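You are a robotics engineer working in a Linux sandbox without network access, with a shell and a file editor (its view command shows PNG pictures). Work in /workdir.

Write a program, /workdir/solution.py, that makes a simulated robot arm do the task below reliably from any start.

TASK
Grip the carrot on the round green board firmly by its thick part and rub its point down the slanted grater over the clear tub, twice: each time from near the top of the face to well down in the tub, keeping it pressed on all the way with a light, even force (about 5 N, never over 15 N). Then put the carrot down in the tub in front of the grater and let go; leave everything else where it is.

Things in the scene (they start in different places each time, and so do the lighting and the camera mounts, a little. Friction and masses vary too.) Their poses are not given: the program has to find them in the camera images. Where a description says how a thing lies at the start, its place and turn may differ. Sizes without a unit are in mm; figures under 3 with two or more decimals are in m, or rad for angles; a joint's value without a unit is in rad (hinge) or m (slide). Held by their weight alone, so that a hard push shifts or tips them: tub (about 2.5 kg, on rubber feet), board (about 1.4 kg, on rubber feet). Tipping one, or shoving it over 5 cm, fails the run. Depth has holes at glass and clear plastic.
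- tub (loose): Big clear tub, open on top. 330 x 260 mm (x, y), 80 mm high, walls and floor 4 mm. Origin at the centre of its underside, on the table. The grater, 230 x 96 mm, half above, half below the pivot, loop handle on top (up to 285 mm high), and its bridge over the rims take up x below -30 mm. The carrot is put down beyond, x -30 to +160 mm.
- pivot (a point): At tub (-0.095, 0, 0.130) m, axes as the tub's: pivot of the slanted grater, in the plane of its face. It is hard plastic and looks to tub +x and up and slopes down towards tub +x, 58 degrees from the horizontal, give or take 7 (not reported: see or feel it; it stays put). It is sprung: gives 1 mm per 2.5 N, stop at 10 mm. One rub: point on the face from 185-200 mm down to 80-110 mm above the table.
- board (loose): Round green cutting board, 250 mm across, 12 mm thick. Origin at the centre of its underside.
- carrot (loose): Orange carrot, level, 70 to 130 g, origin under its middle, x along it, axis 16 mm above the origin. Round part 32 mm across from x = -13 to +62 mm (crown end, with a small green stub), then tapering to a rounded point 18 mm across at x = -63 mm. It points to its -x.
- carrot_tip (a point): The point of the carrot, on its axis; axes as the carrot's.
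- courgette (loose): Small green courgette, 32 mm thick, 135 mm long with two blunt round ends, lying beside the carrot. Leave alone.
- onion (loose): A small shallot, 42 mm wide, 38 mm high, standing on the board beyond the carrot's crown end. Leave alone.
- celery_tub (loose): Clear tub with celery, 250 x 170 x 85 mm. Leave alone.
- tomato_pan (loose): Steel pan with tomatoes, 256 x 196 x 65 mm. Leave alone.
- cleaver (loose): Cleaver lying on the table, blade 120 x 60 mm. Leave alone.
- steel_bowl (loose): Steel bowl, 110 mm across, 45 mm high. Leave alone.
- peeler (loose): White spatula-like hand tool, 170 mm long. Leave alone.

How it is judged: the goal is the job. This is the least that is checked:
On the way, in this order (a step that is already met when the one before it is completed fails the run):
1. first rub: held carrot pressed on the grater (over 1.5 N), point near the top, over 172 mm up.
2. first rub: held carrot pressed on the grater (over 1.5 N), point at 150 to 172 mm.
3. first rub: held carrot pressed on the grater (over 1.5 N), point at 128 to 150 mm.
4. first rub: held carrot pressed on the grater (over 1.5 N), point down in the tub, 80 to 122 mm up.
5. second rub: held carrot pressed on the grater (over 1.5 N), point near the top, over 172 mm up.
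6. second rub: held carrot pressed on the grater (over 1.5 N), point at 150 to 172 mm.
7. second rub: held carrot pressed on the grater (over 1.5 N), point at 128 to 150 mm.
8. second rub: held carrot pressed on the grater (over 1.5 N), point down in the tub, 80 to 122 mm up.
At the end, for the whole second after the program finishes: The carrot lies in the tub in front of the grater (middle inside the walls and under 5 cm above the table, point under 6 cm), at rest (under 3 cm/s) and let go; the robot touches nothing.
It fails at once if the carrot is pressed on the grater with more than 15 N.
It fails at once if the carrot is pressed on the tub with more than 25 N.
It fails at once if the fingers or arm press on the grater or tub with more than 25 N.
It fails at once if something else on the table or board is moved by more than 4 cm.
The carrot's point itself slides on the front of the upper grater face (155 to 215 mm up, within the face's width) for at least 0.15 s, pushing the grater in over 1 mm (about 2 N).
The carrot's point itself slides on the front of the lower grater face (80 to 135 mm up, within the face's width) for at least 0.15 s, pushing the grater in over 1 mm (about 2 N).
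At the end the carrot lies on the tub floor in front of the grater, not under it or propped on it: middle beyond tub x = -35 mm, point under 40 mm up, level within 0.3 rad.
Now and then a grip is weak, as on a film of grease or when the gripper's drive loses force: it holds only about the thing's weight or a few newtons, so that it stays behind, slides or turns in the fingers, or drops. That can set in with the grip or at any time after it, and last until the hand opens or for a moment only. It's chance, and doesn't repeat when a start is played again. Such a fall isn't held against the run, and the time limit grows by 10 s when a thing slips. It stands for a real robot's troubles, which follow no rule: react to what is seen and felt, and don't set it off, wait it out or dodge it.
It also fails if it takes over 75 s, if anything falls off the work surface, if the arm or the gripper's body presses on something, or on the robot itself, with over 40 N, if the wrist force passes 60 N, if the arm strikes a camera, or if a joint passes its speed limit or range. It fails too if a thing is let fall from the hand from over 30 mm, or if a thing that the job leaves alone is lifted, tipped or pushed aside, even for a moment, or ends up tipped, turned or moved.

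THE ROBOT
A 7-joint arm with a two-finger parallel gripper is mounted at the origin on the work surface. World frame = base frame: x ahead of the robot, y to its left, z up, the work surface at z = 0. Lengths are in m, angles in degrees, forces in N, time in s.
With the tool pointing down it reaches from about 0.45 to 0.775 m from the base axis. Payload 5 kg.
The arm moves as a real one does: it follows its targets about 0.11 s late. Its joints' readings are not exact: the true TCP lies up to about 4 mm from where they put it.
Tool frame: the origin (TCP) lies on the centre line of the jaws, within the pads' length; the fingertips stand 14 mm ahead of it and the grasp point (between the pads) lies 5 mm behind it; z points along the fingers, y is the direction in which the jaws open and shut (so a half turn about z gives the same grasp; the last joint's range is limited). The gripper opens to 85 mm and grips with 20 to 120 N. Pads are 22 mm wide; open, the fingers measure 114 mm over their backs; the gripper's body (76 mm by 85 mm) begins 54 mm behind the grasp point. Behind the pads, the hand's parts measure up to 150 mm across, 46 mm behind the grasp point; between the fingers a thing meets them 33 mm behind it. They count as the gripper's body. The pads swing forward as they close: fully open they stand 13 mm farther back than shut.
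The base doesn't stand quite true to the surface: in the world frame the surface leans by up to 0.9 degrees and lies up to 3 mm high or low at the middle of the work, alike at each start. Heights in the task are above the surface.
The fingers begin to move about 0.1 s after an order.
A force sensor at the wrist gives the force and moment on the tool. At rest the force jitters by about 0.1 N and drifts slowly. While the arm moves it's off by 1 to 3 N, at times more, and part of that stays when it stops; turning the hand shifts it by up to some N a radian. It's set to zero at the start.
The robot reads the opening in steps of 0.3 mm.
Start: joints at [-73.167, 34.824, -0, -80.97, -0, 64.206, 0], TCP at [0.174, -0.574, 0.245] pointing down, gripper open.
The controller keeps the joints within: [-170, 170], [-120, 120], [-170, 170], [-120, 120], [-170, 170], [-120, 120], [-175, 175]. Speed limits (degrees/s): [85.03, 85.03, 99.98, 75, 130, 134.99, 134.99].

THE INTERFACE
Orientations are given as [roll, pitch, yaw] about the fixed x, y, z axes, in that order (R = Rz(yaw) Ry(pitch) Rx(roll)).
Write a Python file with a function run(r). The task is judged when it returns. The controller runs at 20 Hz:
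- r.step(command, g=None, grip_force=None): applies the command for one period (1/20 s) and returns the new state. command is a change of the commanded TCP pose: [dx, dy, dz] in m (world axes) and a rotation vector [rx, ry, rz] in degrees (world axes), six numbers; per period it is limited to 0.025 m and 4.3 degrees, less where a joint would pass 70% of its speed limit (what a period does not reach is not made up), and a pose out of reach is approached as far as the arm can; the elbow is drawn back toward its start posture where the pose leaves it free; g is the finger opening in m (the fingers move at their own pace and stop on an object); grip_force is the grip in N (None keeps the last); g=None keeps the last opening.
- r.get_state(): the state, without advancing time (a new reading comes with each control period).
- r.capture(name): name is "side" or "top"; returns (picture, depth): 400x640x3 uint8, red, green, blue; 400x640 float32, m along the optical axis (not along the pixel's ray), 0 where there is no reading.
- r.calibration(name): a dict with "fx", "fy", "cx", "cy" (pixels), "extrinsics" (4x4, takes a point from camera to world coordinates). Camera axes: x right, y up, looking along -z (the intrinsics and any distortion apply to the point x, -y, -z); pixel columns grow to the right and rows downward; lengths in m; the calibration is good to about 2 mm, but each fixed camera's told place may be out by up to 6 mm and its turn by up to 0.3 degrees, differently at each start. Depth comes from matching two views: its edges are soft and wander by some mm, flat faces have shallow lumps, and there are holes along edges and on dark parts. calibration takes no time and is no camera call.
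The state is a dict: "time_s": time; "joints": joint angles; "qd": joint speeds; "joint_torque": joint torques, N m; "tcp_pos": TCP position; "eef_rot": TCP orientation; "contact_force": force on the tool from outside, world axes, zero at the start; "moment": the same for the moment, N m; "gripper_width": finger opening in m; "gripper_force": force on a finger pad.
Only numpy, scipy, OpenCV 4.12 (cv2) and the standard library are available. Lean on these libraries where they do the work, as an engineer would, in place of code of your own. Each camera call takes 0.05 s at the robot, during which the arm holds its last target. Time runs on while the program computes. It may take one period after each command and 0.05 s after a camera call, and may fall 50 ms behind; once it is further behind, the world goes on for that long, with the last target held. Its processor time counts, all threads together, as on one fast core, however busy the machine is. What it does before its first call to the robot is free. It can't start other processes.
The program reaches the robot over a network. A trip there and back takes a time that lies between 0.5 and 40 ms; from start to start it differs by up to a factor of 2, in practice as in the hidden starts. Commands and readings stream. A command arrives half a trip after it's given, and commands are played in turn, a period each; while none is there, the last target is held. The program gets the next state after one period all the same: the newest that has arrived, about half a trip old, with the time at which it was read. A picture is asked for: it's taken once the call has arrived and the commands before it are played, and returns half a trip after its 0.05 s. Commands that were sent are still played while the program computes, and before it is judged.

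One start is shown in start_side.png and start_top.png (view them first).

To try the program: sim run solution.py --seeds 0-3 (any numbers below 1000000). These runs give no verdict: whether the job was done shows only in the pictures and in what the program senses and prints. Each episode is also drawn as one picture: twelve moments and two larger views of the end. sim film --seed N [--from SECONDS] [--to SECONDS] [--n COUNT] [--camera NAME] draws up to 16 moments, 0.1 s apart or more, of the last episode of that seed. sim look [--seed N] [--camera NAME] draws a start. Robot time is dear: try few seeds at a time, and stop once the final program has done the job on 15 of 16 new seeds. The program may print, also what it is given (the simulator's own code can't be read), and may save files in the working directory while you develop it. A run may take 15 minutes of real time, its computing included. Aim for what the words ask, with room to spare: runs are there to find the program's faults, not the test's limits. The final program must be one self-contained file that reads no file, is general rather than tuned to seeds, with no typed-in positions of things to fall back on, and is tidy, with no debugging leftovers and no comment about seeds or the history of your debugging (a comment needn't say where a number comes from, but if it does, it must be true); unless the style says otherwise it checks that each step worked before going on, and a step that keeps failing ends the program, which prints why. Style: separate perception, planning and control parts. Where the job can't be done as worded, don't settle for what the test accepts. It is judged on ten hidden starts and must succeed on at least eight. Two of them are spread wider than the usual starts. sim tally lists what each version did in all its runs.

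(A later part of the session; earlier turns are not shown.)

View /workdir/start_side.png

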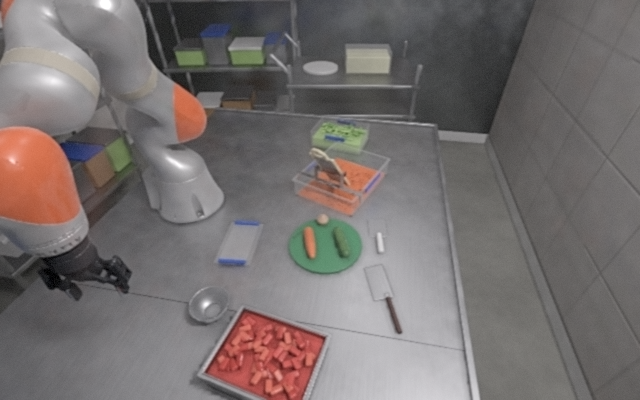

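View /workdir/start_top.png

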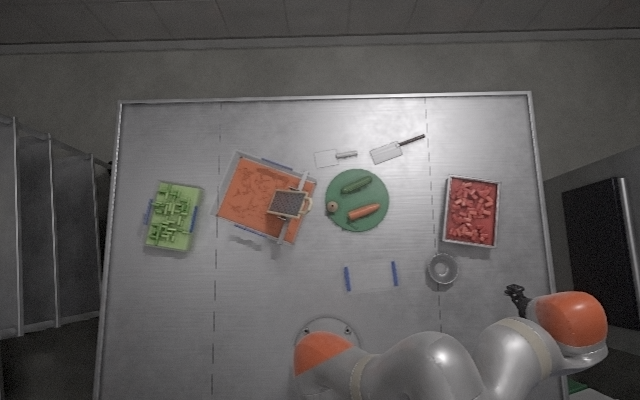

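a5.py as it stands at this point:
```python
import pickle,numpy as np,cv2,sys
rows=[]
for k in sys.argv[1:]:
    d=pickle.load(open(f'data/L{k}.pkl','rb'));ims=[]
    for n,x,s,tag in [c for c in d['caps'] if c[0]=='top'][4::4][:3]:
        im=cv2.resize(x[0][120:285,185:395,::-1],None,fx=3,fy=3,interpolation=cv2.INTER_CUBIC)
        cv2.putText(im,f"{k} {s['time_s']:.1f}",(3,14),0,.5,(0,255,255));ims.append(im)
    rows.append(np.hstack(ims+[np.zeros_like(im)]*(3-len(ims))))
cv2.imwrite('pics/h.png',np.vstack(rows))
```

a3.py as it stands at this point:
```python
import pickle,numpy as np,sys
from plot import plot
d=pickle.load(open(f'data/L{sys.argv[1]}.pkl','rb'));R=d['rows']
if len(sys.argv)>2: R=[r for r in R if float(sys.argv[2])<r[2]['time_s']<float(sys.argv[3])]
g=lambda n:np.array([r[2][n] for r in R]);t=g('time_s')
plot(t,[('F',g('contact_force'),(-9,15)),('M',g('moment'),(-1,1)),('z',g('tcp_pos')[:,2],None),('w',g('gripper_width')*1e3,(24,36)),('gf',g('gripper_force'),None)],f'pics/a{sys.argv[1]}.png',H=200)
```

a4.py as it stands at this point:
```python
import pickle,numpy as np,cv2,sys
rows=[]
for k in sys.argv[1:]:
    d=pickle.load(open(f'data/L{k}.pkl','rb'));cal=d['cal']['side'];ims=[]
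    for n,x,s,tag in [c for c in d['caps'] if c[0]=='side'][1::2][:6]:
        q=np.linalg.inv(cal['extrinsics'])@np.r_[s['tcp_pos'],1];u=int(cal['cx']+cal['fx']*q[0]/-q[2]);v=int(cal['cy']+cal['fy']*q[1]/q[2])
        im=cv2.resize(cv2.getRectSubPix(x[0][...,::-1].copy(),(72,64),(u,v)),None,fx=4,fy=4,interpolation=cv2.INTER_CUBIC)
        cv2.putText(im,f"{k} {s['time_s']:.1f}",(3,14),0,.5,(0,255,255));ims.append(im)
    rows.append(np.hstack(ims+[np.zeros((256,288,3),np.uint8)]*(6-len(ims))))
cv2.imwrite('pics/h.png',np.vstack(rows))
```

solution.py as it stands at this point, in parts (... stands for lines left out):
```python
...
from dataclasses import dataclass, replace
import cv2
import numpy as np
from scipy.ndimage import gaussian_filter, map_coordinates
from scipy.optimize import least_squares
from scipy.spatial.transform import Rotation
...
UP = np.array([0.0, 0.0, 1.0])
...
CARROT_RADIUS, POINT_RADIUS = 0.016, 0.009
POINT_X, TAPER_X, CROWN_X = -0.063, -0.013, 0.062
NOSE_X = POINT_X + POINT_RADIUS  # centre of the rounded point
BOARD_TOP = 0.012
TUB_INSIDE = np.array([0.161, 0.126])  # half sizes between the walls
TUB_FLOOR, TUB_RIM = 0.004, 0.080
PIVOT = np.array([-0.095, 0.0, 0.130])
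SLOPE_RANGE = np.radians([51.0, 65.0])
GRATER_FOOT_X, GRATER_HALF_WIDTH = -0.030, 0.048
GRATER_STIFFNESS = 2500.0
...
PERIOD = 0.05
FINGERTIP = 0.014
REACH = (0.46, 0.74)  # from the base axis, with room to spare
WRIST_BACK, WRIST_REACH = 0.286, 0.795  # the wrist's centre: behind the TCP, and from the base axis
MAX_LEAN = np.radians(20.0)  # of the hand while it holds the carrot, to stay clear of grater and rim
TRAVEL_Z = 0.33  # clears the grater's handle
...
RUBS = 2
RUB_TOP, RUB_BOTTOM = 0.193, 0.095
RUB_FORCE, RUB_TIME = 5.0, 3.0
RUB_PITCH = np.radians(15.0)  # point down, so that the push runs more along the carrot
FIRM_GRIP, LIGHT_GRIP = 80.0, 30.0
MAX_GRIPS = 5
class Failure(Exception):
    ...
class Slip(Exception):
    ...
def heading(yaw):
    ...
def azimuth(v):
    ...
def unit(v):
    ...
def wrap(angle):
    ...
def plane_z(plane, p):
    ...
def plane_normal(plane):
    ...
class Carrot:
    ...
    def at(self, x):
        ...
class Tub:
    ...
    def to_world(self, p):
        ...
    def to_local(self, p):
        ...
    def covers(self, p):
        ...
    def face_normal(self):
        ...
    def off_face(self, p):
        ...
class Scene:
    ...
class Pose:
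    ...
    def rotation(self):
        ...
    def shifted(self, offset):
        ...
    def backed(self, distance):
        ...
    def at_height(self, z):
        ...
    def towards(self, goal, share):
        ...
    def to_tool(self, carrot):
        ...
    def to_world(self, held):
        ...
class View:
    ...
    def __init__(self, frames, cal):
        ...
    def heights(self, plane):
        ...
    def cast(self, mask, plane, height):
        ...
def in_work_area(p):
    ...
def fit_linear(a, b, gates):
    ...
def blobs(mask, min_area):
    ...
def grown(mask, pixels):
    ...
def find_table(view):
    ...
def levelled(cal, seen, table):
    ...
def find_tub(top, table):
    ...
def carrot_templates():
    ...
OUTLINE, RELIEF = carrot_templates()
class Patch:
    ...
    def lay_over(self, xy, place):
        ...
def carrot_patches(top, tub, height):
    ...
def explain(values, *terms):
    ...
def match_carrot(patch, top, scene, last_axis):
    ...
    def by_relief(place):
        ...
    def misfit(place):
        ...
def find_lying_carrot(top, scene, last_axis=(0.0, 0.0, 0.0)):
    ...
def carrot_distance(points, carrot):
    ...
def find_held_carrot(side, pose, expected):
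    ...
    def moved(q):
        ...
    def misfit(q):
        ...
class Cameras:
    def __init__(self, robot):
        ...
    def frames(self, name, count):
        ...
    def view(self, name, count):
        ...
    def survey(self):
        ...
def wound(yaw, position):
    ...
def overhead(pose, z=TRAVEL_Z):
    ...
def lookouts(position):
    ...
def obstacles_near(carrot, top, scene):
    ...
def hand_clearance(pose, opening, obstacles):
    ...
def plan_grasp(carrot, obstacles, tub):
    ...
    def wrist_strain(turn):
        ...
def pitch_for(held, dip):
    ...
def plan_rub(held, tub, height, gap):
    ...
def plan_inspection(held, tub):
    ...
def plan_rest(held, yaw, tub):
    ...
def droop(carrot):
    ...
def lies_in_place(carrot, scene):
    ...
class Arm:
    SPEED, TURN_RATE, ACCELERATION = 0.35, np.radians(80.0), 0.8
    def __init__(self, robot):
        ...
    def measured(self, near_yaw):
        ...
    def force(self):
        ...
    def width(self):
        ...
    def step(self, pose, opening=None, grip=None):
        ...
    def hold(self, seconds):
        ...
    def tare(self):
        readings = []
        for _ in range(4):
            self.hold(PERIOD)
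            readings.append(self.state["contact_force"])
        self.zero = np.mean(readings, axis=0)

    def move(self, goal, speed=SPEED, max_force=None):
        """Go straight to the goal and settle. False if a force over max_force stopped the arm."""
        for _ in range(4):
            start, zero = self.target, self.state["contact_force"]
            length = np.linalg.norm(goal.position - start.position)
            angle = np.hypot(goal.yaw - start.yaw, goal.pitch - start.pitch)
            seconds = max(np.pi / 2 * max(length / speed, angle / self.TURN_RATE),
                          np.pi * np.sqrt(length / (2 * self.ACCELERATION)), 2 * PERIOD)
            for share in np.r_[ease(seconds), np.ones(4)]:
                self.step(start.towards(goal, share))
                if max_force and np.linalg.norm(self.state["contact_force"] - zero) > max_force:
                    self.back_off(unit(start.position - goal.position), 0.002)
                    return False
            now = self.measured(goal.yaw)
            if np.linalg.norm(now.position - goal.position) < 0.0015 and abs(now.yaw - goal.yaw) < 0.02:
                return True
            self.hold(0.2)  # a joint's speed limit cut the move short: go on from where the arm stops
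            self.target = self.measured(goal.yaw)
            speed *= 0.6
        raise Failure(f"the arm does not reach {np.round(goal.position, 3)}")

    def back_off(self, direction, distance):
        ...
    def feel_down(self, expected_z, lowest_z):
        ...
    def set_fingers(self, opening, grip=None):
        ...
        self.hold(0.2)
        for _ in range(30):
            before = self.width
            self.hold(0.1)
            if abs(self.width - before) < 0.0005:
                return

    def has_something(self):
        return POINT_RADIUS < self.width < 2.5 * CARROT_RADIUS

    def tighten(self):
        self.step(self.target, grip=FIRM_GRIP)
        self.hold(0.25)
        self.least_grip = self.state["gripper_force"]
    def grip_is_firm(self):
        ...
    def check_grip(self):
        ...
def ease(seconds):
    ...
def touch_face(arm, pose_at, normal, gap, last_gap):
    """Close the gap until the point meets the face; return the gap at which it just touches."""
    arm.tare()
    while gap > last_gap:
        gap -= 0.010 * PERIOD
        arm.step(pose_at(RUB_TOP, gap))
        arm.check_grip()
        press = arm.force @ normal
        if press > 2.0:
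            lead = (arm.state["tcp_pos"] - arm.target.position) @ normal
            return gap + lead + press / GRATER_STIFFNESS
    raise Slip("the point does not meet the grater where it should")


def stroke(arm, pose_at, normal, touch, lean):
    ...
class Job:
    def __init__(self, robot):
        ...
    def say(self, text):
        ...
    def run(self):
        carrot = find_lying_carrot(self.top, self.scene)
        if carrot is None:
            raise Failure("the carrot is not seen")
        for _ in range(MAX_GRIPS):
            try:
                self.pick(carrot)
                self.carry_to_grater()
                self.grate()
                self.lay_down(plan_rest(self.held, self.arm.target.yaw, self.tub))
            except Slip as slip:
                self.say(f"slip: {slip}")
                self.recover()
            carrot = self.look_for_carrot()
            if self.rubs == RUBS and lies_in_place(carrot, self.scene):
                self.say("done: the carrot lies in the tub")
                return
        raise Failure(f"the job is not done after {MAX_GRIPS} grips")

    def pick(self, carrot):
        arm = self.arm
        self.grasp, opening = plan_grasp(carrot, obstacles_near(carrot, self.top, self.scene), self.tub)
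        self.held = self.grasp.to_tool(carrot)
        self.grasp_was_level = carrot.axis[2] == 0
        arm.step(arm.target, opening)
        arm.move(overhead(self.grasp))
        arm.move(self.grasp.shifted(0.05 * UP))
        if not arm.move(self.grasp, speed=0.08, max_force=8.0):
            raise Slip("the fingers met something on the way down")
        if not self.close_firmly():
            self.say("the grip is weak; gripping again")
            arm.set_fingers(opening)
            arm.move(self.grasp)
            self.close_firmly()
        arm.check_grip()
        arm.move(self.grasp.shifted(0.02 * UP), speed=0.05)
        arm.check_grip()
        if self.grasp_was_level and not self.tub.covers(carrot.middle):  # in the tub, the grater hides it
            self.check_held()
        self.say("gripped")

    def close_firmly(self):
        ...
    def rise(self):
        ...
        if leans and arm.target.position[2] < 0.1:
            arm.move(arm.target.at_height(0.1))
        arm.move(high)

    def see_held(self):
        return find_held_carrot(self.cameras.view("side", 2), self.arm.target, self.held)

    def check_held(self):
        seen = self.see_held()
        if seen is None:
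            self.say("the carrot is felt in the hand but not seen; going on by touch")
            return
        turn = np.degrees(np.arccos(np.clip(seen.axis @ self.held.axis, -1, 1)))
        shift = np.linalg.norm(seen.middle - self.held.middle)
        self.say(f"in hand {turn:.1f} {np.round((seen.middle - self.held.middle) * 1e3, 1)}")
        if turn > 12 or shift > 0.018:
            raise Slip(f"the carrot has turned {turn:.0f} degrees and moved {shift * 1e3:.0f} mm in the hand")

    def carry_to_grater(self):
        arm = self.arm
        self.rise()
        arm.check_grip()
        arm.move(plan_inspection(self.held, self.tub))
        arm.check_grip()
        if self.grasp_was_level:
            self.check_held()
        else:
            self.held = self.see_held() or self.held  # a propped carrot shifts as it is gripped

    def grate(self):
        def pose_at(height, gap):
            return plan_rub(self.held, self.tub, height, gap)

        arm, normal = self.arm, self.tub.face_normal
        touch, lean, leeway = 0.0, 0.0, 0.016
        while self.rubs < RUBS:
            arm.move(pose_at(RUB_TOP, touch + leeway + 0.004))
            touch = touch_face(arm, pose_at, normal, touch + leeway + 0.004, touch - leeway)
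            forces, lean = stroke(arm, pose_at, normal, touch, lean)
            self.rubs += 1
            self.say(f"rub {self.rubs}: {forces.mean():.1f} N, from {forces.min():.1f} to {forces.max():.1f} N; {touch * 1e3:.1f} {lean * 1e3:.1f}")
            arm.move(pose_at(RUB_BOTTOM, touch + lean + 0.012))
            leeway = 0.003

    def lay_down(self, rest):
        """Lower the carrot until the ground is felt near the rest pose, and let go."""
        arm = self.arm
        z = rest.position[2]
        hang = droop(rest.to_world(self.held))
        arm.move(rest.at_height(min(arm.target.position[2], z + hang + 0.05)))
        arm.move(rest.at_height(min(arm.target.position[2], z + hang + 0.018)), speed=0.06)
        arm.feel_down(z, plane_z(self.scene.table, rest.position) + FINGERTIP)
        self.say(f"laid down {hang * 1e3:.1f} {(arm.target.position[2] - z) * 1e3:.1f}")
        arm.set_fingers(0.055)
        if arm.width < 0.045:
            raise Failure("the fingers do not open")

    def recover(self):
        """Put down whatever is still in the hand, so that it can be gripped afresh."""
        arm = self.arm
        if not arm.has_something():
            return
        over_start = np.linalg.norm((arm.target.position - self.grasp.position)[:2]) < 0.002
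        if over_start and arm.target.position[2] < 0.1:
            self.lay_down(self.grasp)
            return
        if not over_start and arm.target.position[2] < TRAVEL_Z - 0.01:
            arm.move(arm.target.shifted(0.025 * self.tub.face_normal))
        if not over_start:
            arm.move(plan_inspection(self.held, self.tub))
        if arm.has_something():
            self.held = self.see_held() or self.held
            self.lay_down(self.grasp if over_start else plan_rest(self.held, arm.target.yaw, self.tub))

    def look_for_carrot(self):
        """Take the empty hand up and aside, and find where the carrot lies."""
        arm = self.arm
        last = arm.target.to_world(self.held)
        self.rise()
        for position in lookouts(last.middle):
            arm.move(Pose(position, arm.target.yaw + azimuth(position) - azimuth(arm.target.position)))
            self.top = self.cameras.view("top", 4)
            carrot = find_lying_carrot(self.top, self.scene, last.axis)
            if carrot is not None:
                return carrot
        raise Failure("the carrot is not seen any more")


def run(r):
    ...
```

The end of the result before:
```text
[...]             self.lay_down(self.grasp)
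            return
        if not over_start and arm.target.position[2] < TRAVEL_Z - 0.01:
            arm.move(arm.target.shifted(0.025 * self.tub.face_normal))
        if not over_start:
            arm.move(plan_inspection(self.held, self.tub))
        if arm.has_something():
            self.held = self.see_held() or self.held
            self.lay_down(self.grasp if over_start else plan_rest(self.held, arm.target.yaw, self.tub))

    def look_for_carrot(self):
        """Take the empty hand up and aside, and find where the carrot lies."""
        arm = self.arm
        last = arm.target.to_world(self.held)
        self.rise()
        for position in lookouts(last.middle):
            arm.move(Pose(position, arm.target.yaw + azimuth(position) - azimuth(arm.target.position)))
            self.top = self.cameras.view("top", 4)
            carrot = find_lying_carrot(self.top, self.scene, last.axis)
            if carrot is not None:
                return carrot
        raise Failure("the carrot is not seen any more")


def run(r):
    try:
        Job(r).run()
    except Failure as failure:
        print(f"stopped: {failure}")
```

```bash
cd /workdir; python3 - <<'E'
s=open('solution.py').read()
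def rep(a,b):
    global s
    assert s.count(a)==1,a
    s=s.replace(a,b)
def cut(a,b,new=''):
    global s
    i=s.index(a);j=s.index(b,i);s=s[:i]+new+s[j:]
rep('''    def move(self, goal, speed=SPEED, max_force=None):
        """Go straight to the goal and settle. False if a force over max_force stopped the arm."""''','''    def move(self, goal, speed=SPEED, stop=None):
        """Go straight to the goal and settle. False if stop() came true on the way."""''')
rep('''            start, zero = self.target, self.state["contact_force"]
''','''            start = self.target
''')
rep('''                if max_force and np.linalg.norm(self.state["contact_force"] - zero) > max_force:
                    self.back_off(unit(start.position - goal.position), 0.002)
''','''                if stop and stop():
                    self.back_off(UP, 0.002)
''')
rep('''        if not arm.move(self.grasp, speed=0.08, max_force=8.0):
''','''        arm.tare()
        if not arm.move(self.grasp, speed=0.08, stop=lambda: np.linalg.norm(arm.force) > 8.0):
''')
rep('''    def has_something(self):
        return POINT_RADIUS < self.width < 2.5 * CARROT_RADIUS''','''    def is_empty(self):
        return not POINT_RADIUS < self.width < 2.5 * CARROT_RADIUS''')
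cut('    def lay_down(','    def look_for_carrot','''    def lay_down(self, rest):
        """Lower the carrot until the ground is felt near the rest pose, and let go."""
        arm, z = self.arm, rest.position[2]
        first_touch = z + droop(rest.to_world(self.held))
        for above, speed in ((0.05, arm.SPEED), (0.018, 0.06)):
            goal = rest.at_height(min(arm.target.position[2], first_touch + above))
            if not arm.move(goal, speed, stop=arm.is_empty):
                self.say("the carrot fell out on the way down")
                return
        arm.feel_down(z, plane_z(self.scene.table, rest.position) + FINGERTIP)
        arm.set_fingers(0.055)
        if arm.width < 0.045:
            raise Failure("the fingers do not open")
        self.say("put down")

    def lay_in_tub(self):
        self.lay_down(plan_rest(self.held, self.arm.target.yaw, self.tub))

    def recover(self):
        """Put down whatever is still in the hand, so that it can be gripped afresh."""
        arm = self.arm
        if arm.is_empty():
            return
        position = arm.target.position
        if np.linalg.norm((position - self.grasp.position)[:2]) < 0.002:  # still over where it lay
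            if position[2] > self.grasp.position[2] + 0.05:
                self.update_held()
            self.lay_down(self.grasp)
            return
        if position[2] < TRAVEL_Z - 0.01:  # at the grater
            arm.move(arm.target.shifted(0.025 * self.tub.face_normal))
        arm.move(plan_inspection(self.held, self.tub))
        self.update_held()
        self.lay_in_tub()

''')
rep("self.lay_down(plan_rest(self.held, self.arm.target.yaw, self.tub))\n            except","self.lay_in_tub()\n            except")
rep("self.held = self.see_held() or self.held  # a propped","self.update_held()  # a propped")
rep('''    def check_held(self):''','''    def update_held(self):
        self.held = self.see_held() or self.held

    def check_held(self):''')
cut('        self.say(f"in hand','        if turn > 12')
cut('            self.say(f"rub {','            arm.move(pose_at(RUB_BOTTOM','''            self.say(f"rub {self.rubs}: {forces.mean():.1f} N ({forces.min():.1f} to {forces.max():.1f})")
''')
rep("            leeway = 0.003\n","            leeway = 0.003  # the face has now been felt\n")
rep("self.grasp_was_level = carrot.axis[2] == 0","self.grasp_was_level = abs(carrot.axis[2]) < 0.01")
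rep("""        if self.grasp_was_level and not self.tub.covers(carrot.middle):  # in the tub, the grater hides it
""","""        hidden = self.tub.covers(carrot.middle)  # from the side camera, by the grater
        if self.grasp_was_level and not hidden:
""")
rep("self.tub.covers(carrot.middle)  # from","self.tub.covers(carrot.middle)  # from")
open('solution.py','w').write(s)
E
echo "{3412344:(5.4,.045,.5),3463325:(10.5,.0325,.15),3171372:(20.6,.045,.3),3254179:(17.,.0318,99)}" > plan.txt
cat solution.py inject.py logger.py > x3.py; sim run x3.py --seeds 8,12,13,14 | grep -v drawn; python3 a5.py 3171372 3254179 3412344 3463325
```

View /workdir/pics/h.png

```text
seed 8: ran (34.08 s, 0.17 s of it while the program computed)
  peaks (forces smoothed over 0.04 s; joint_speed as a share of its limit): {'wrist_N': 11.7, 'joint_speed': 0.51}
  printed:
    inject (20.6, 0.045, 0.3)
      8.5 s: gripped
     20.2 s: rub 1: 4.9 N (3.8 to 5.8)
     26.8 s: rub 2: 5.0 N (4.0 to 6.0)
    injected 28.05
     29.1 s: the carrot fell out on the way down
     32.4 s: done: the carrot lies in the tub
    log 3171372 t 32.7
seed 12: ran (68.42 s, 0.25 s of it while the program computed)
  peaks (forces smoothed over 0.04 s; joint_speed as a share of its limit): {'wrist_N': 5.29, 'joint_speed': 0.69}
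  printed:
    inject (17.0, 0.0318, 99)
      9.0 s: gripped
     19.7 s: rub 1: 4.7 N (3.8 to 5.6)
    injected 24.9167
     25.2 s: slip: the carrot gives way when pressed
     34.7 s: put down
     46.3 s: gripped
     56.1 s: rub 2: 4.6 N (3.4 to 5.6)
     63.1 s: put down
     66.7 s: done: the carrot lies in the tub
    log 3254179 t 67.0167
seed 13: ran (56.51 s, 0.23 s of it while the program computed)
  peaks (forces smoothed over 0.04 s; joint_speed as a share of its limit): {'wrist_N': 6.36, 'joint_speed': 0.7}
  printed:
    inject (5.4, 0.045, 0.5)
      9.1 s: gripped
    injected 13.4583
     14.8 s: slip: the fingers are 0 mm apart
     25.4 s: gripped
     37.4 s: rub 1: 4.7 N (3.7 to 5.5)
     43.9 s: rub 2: 5.0 N (3.6 to 6.2)
     50.3 s: put down
     54.8 s: done: the carrot lies in the tub
    log 3412344 t 55.1167
seed 14: stopped at 75.00 s: out of time (75.0 s, 0.22 s of it while the program computed)
  peaks (forces smoothed over 0.04 s; joint_speed as a share of its limit): {'wrist_N': 5.23, 'joint_speed': 0.5}
  printed:
    inject (10.5, 0.0325, 0.15)
      8.6 s: gripped
    injected 18.025
     18.3 s: slip: the carrot gives way when pressed
     20.5 s: the carrot fell out on the way down
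     30.2 s: gripped
     40.5 s: rub 1: 4.2 N (2.0 to 5.5)
     44.7 s: slip: the carrot gives way when pressed
     53.6 s: put down
     65.3 s: gripped
     74.6 s: rub 2: 4.4 N (3.5 to 5.3)
4 run
```

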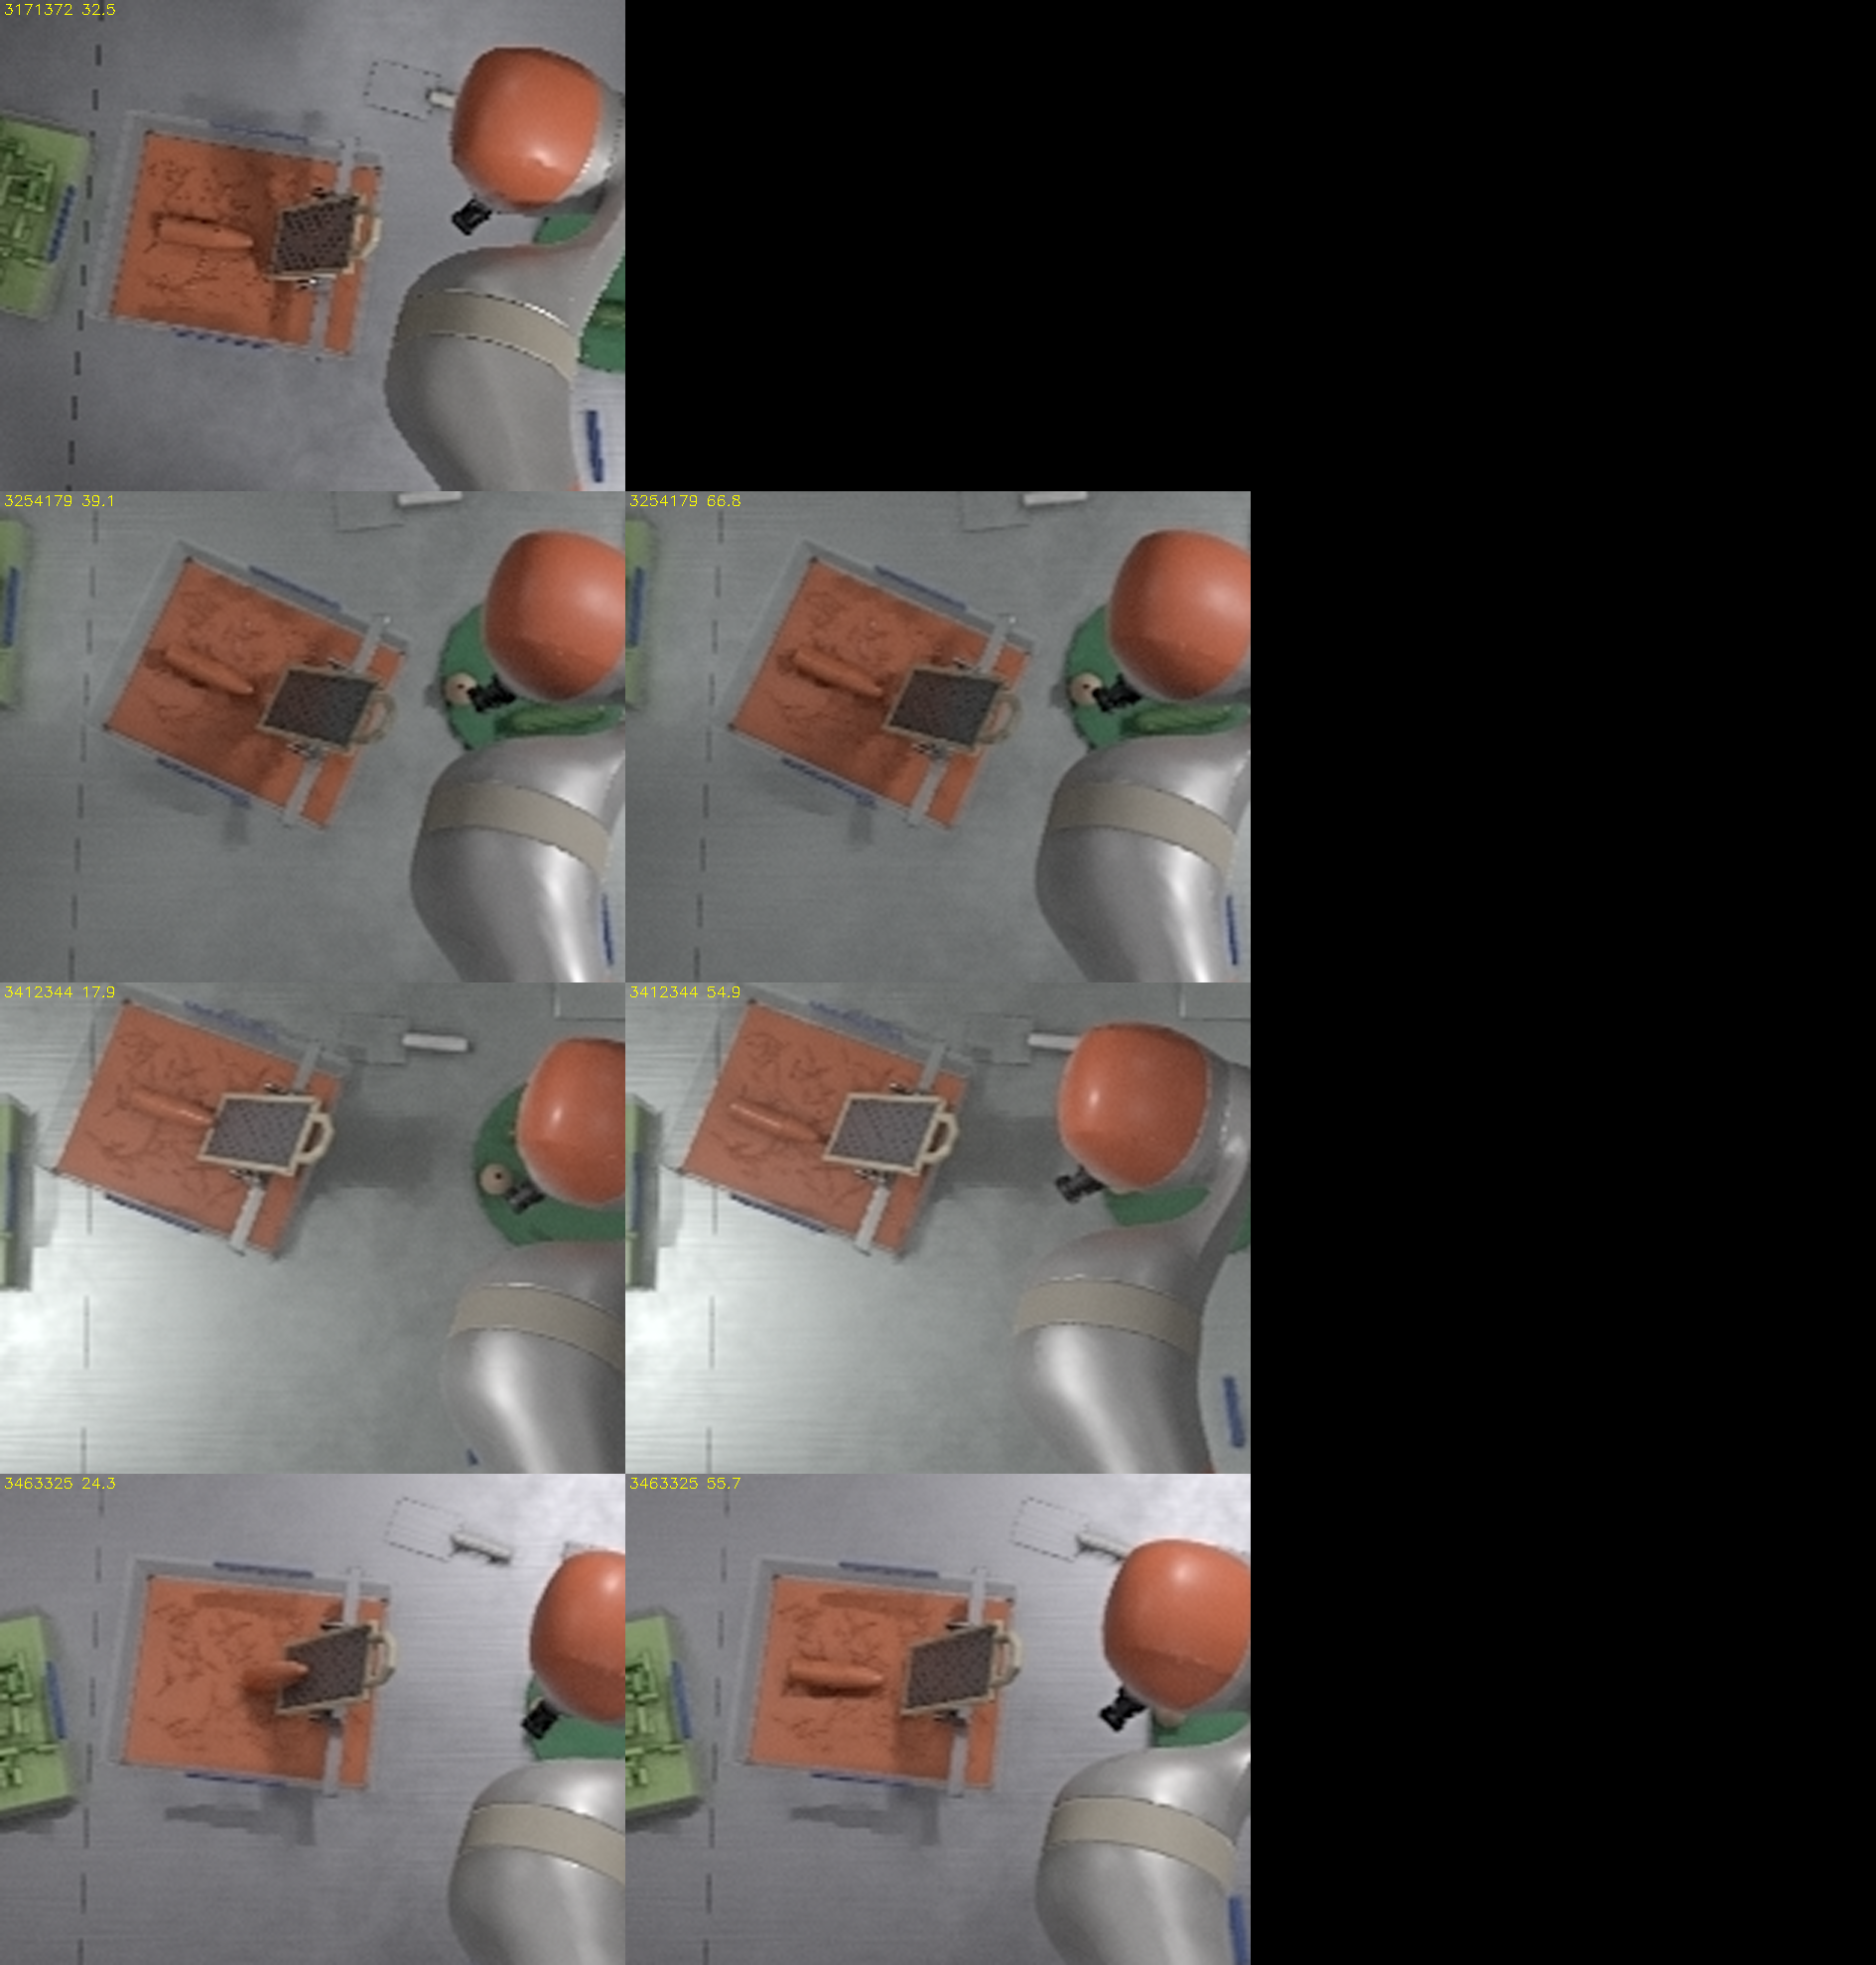

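```bash
cd /workdir; sed -e 's/^        arm.step(arm.target, opening)/        print("carrot",self.tub.to_local(carrot.middle),carrot.axis,"held",self.held,opening)\n&/' -e 's/^        self.held = self.see_held() or self.held/&; print("seen",self.held)/' -e 's/^            forces, lean = stroke/            print("touch",touch,lean,np.degrees(self.tub.slope))\n&/' -e 's/^                self.recover()/                if self.arm.state["time_s"]>35: return\n&/' -e 's/^                self.lay_in_tub()/                return/' solution.py > x4.py; cat inject.py logger.py >> x4.py; sim run x4.py --seeds 14;  python3 a3.py 3463325 27 50; python3 a4.py 3463325
```

View /workdir/pics/a3463325.png

View /workdir/pics/h.png

```text
seed 14: ran (47.73 s, 0.08 s of it while the program computed)
  peaks (forces smoothed over 0.04 s; joint_speed as a share of its limit): {'wrist_N': 26.06, 'joint_speed': 0.5}
  printed:
    inject (10.5, 0.0325, 0.15)
    carrot [-0.48622889  0.0486583   0.02799956] [0.16236079 0.98673146 0.        ] held Carrot(middle=array([-1.50000000e-02,  4.59269432e-17,  4.00000000e-03]), axis=array([1.00000000e+00, 4.07283171e-16, 4.13340071e-32])) 0.066
      8.6 s: gripped
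    touch 0.0017428385392870074 0.0 58.60926769183682
    injected 18.0
     18.2 s: slip: the carrot gives way when pressed
    seen Carrot(middle=array([-1.50000000e-02,  4.59269432e-17,  4.00000000e-03]), axis=array([1.00000000e+00, 4.07283171e-16, 4.13340071e-32]))
     20.5 s: the carrot fell out on the way down
    carrot [-0.01657361  0.00102659  0.04944853] [ 0.0193832   0.77830119 -0.62759186] held Carrot(middle=array([-4.50000000e-02, -3.52970169e-17,  4.00000000e-03]), axis=array([ 1.00000000e+00,  3.51197338e-16, -9.71334949e-17])) 0.066
     29.3 s: the grip is weak; gripping again
     32.1 s: gripped
    seen Carrot(middle=array([-0.05378498, -0.        ,  0.00833488]), axis=array([ 9.99913823e-01,  3.51197338e-16, -1.31281070e-02]))
    touch 0.0006283415870245455 0.0 58.60926769183682
     42.2 s: rub 1: 4.2 N (2.3 to 5.4)
    touch 0.000807450112651527 -0.005911650646651917 58.60926769183682
     46.4 s: slip: the carrot gives way when pressed
    log 3463325 t 46.4
seed 14 drawn, picture: /workdir/pics/film_90_14.png
1 run
```

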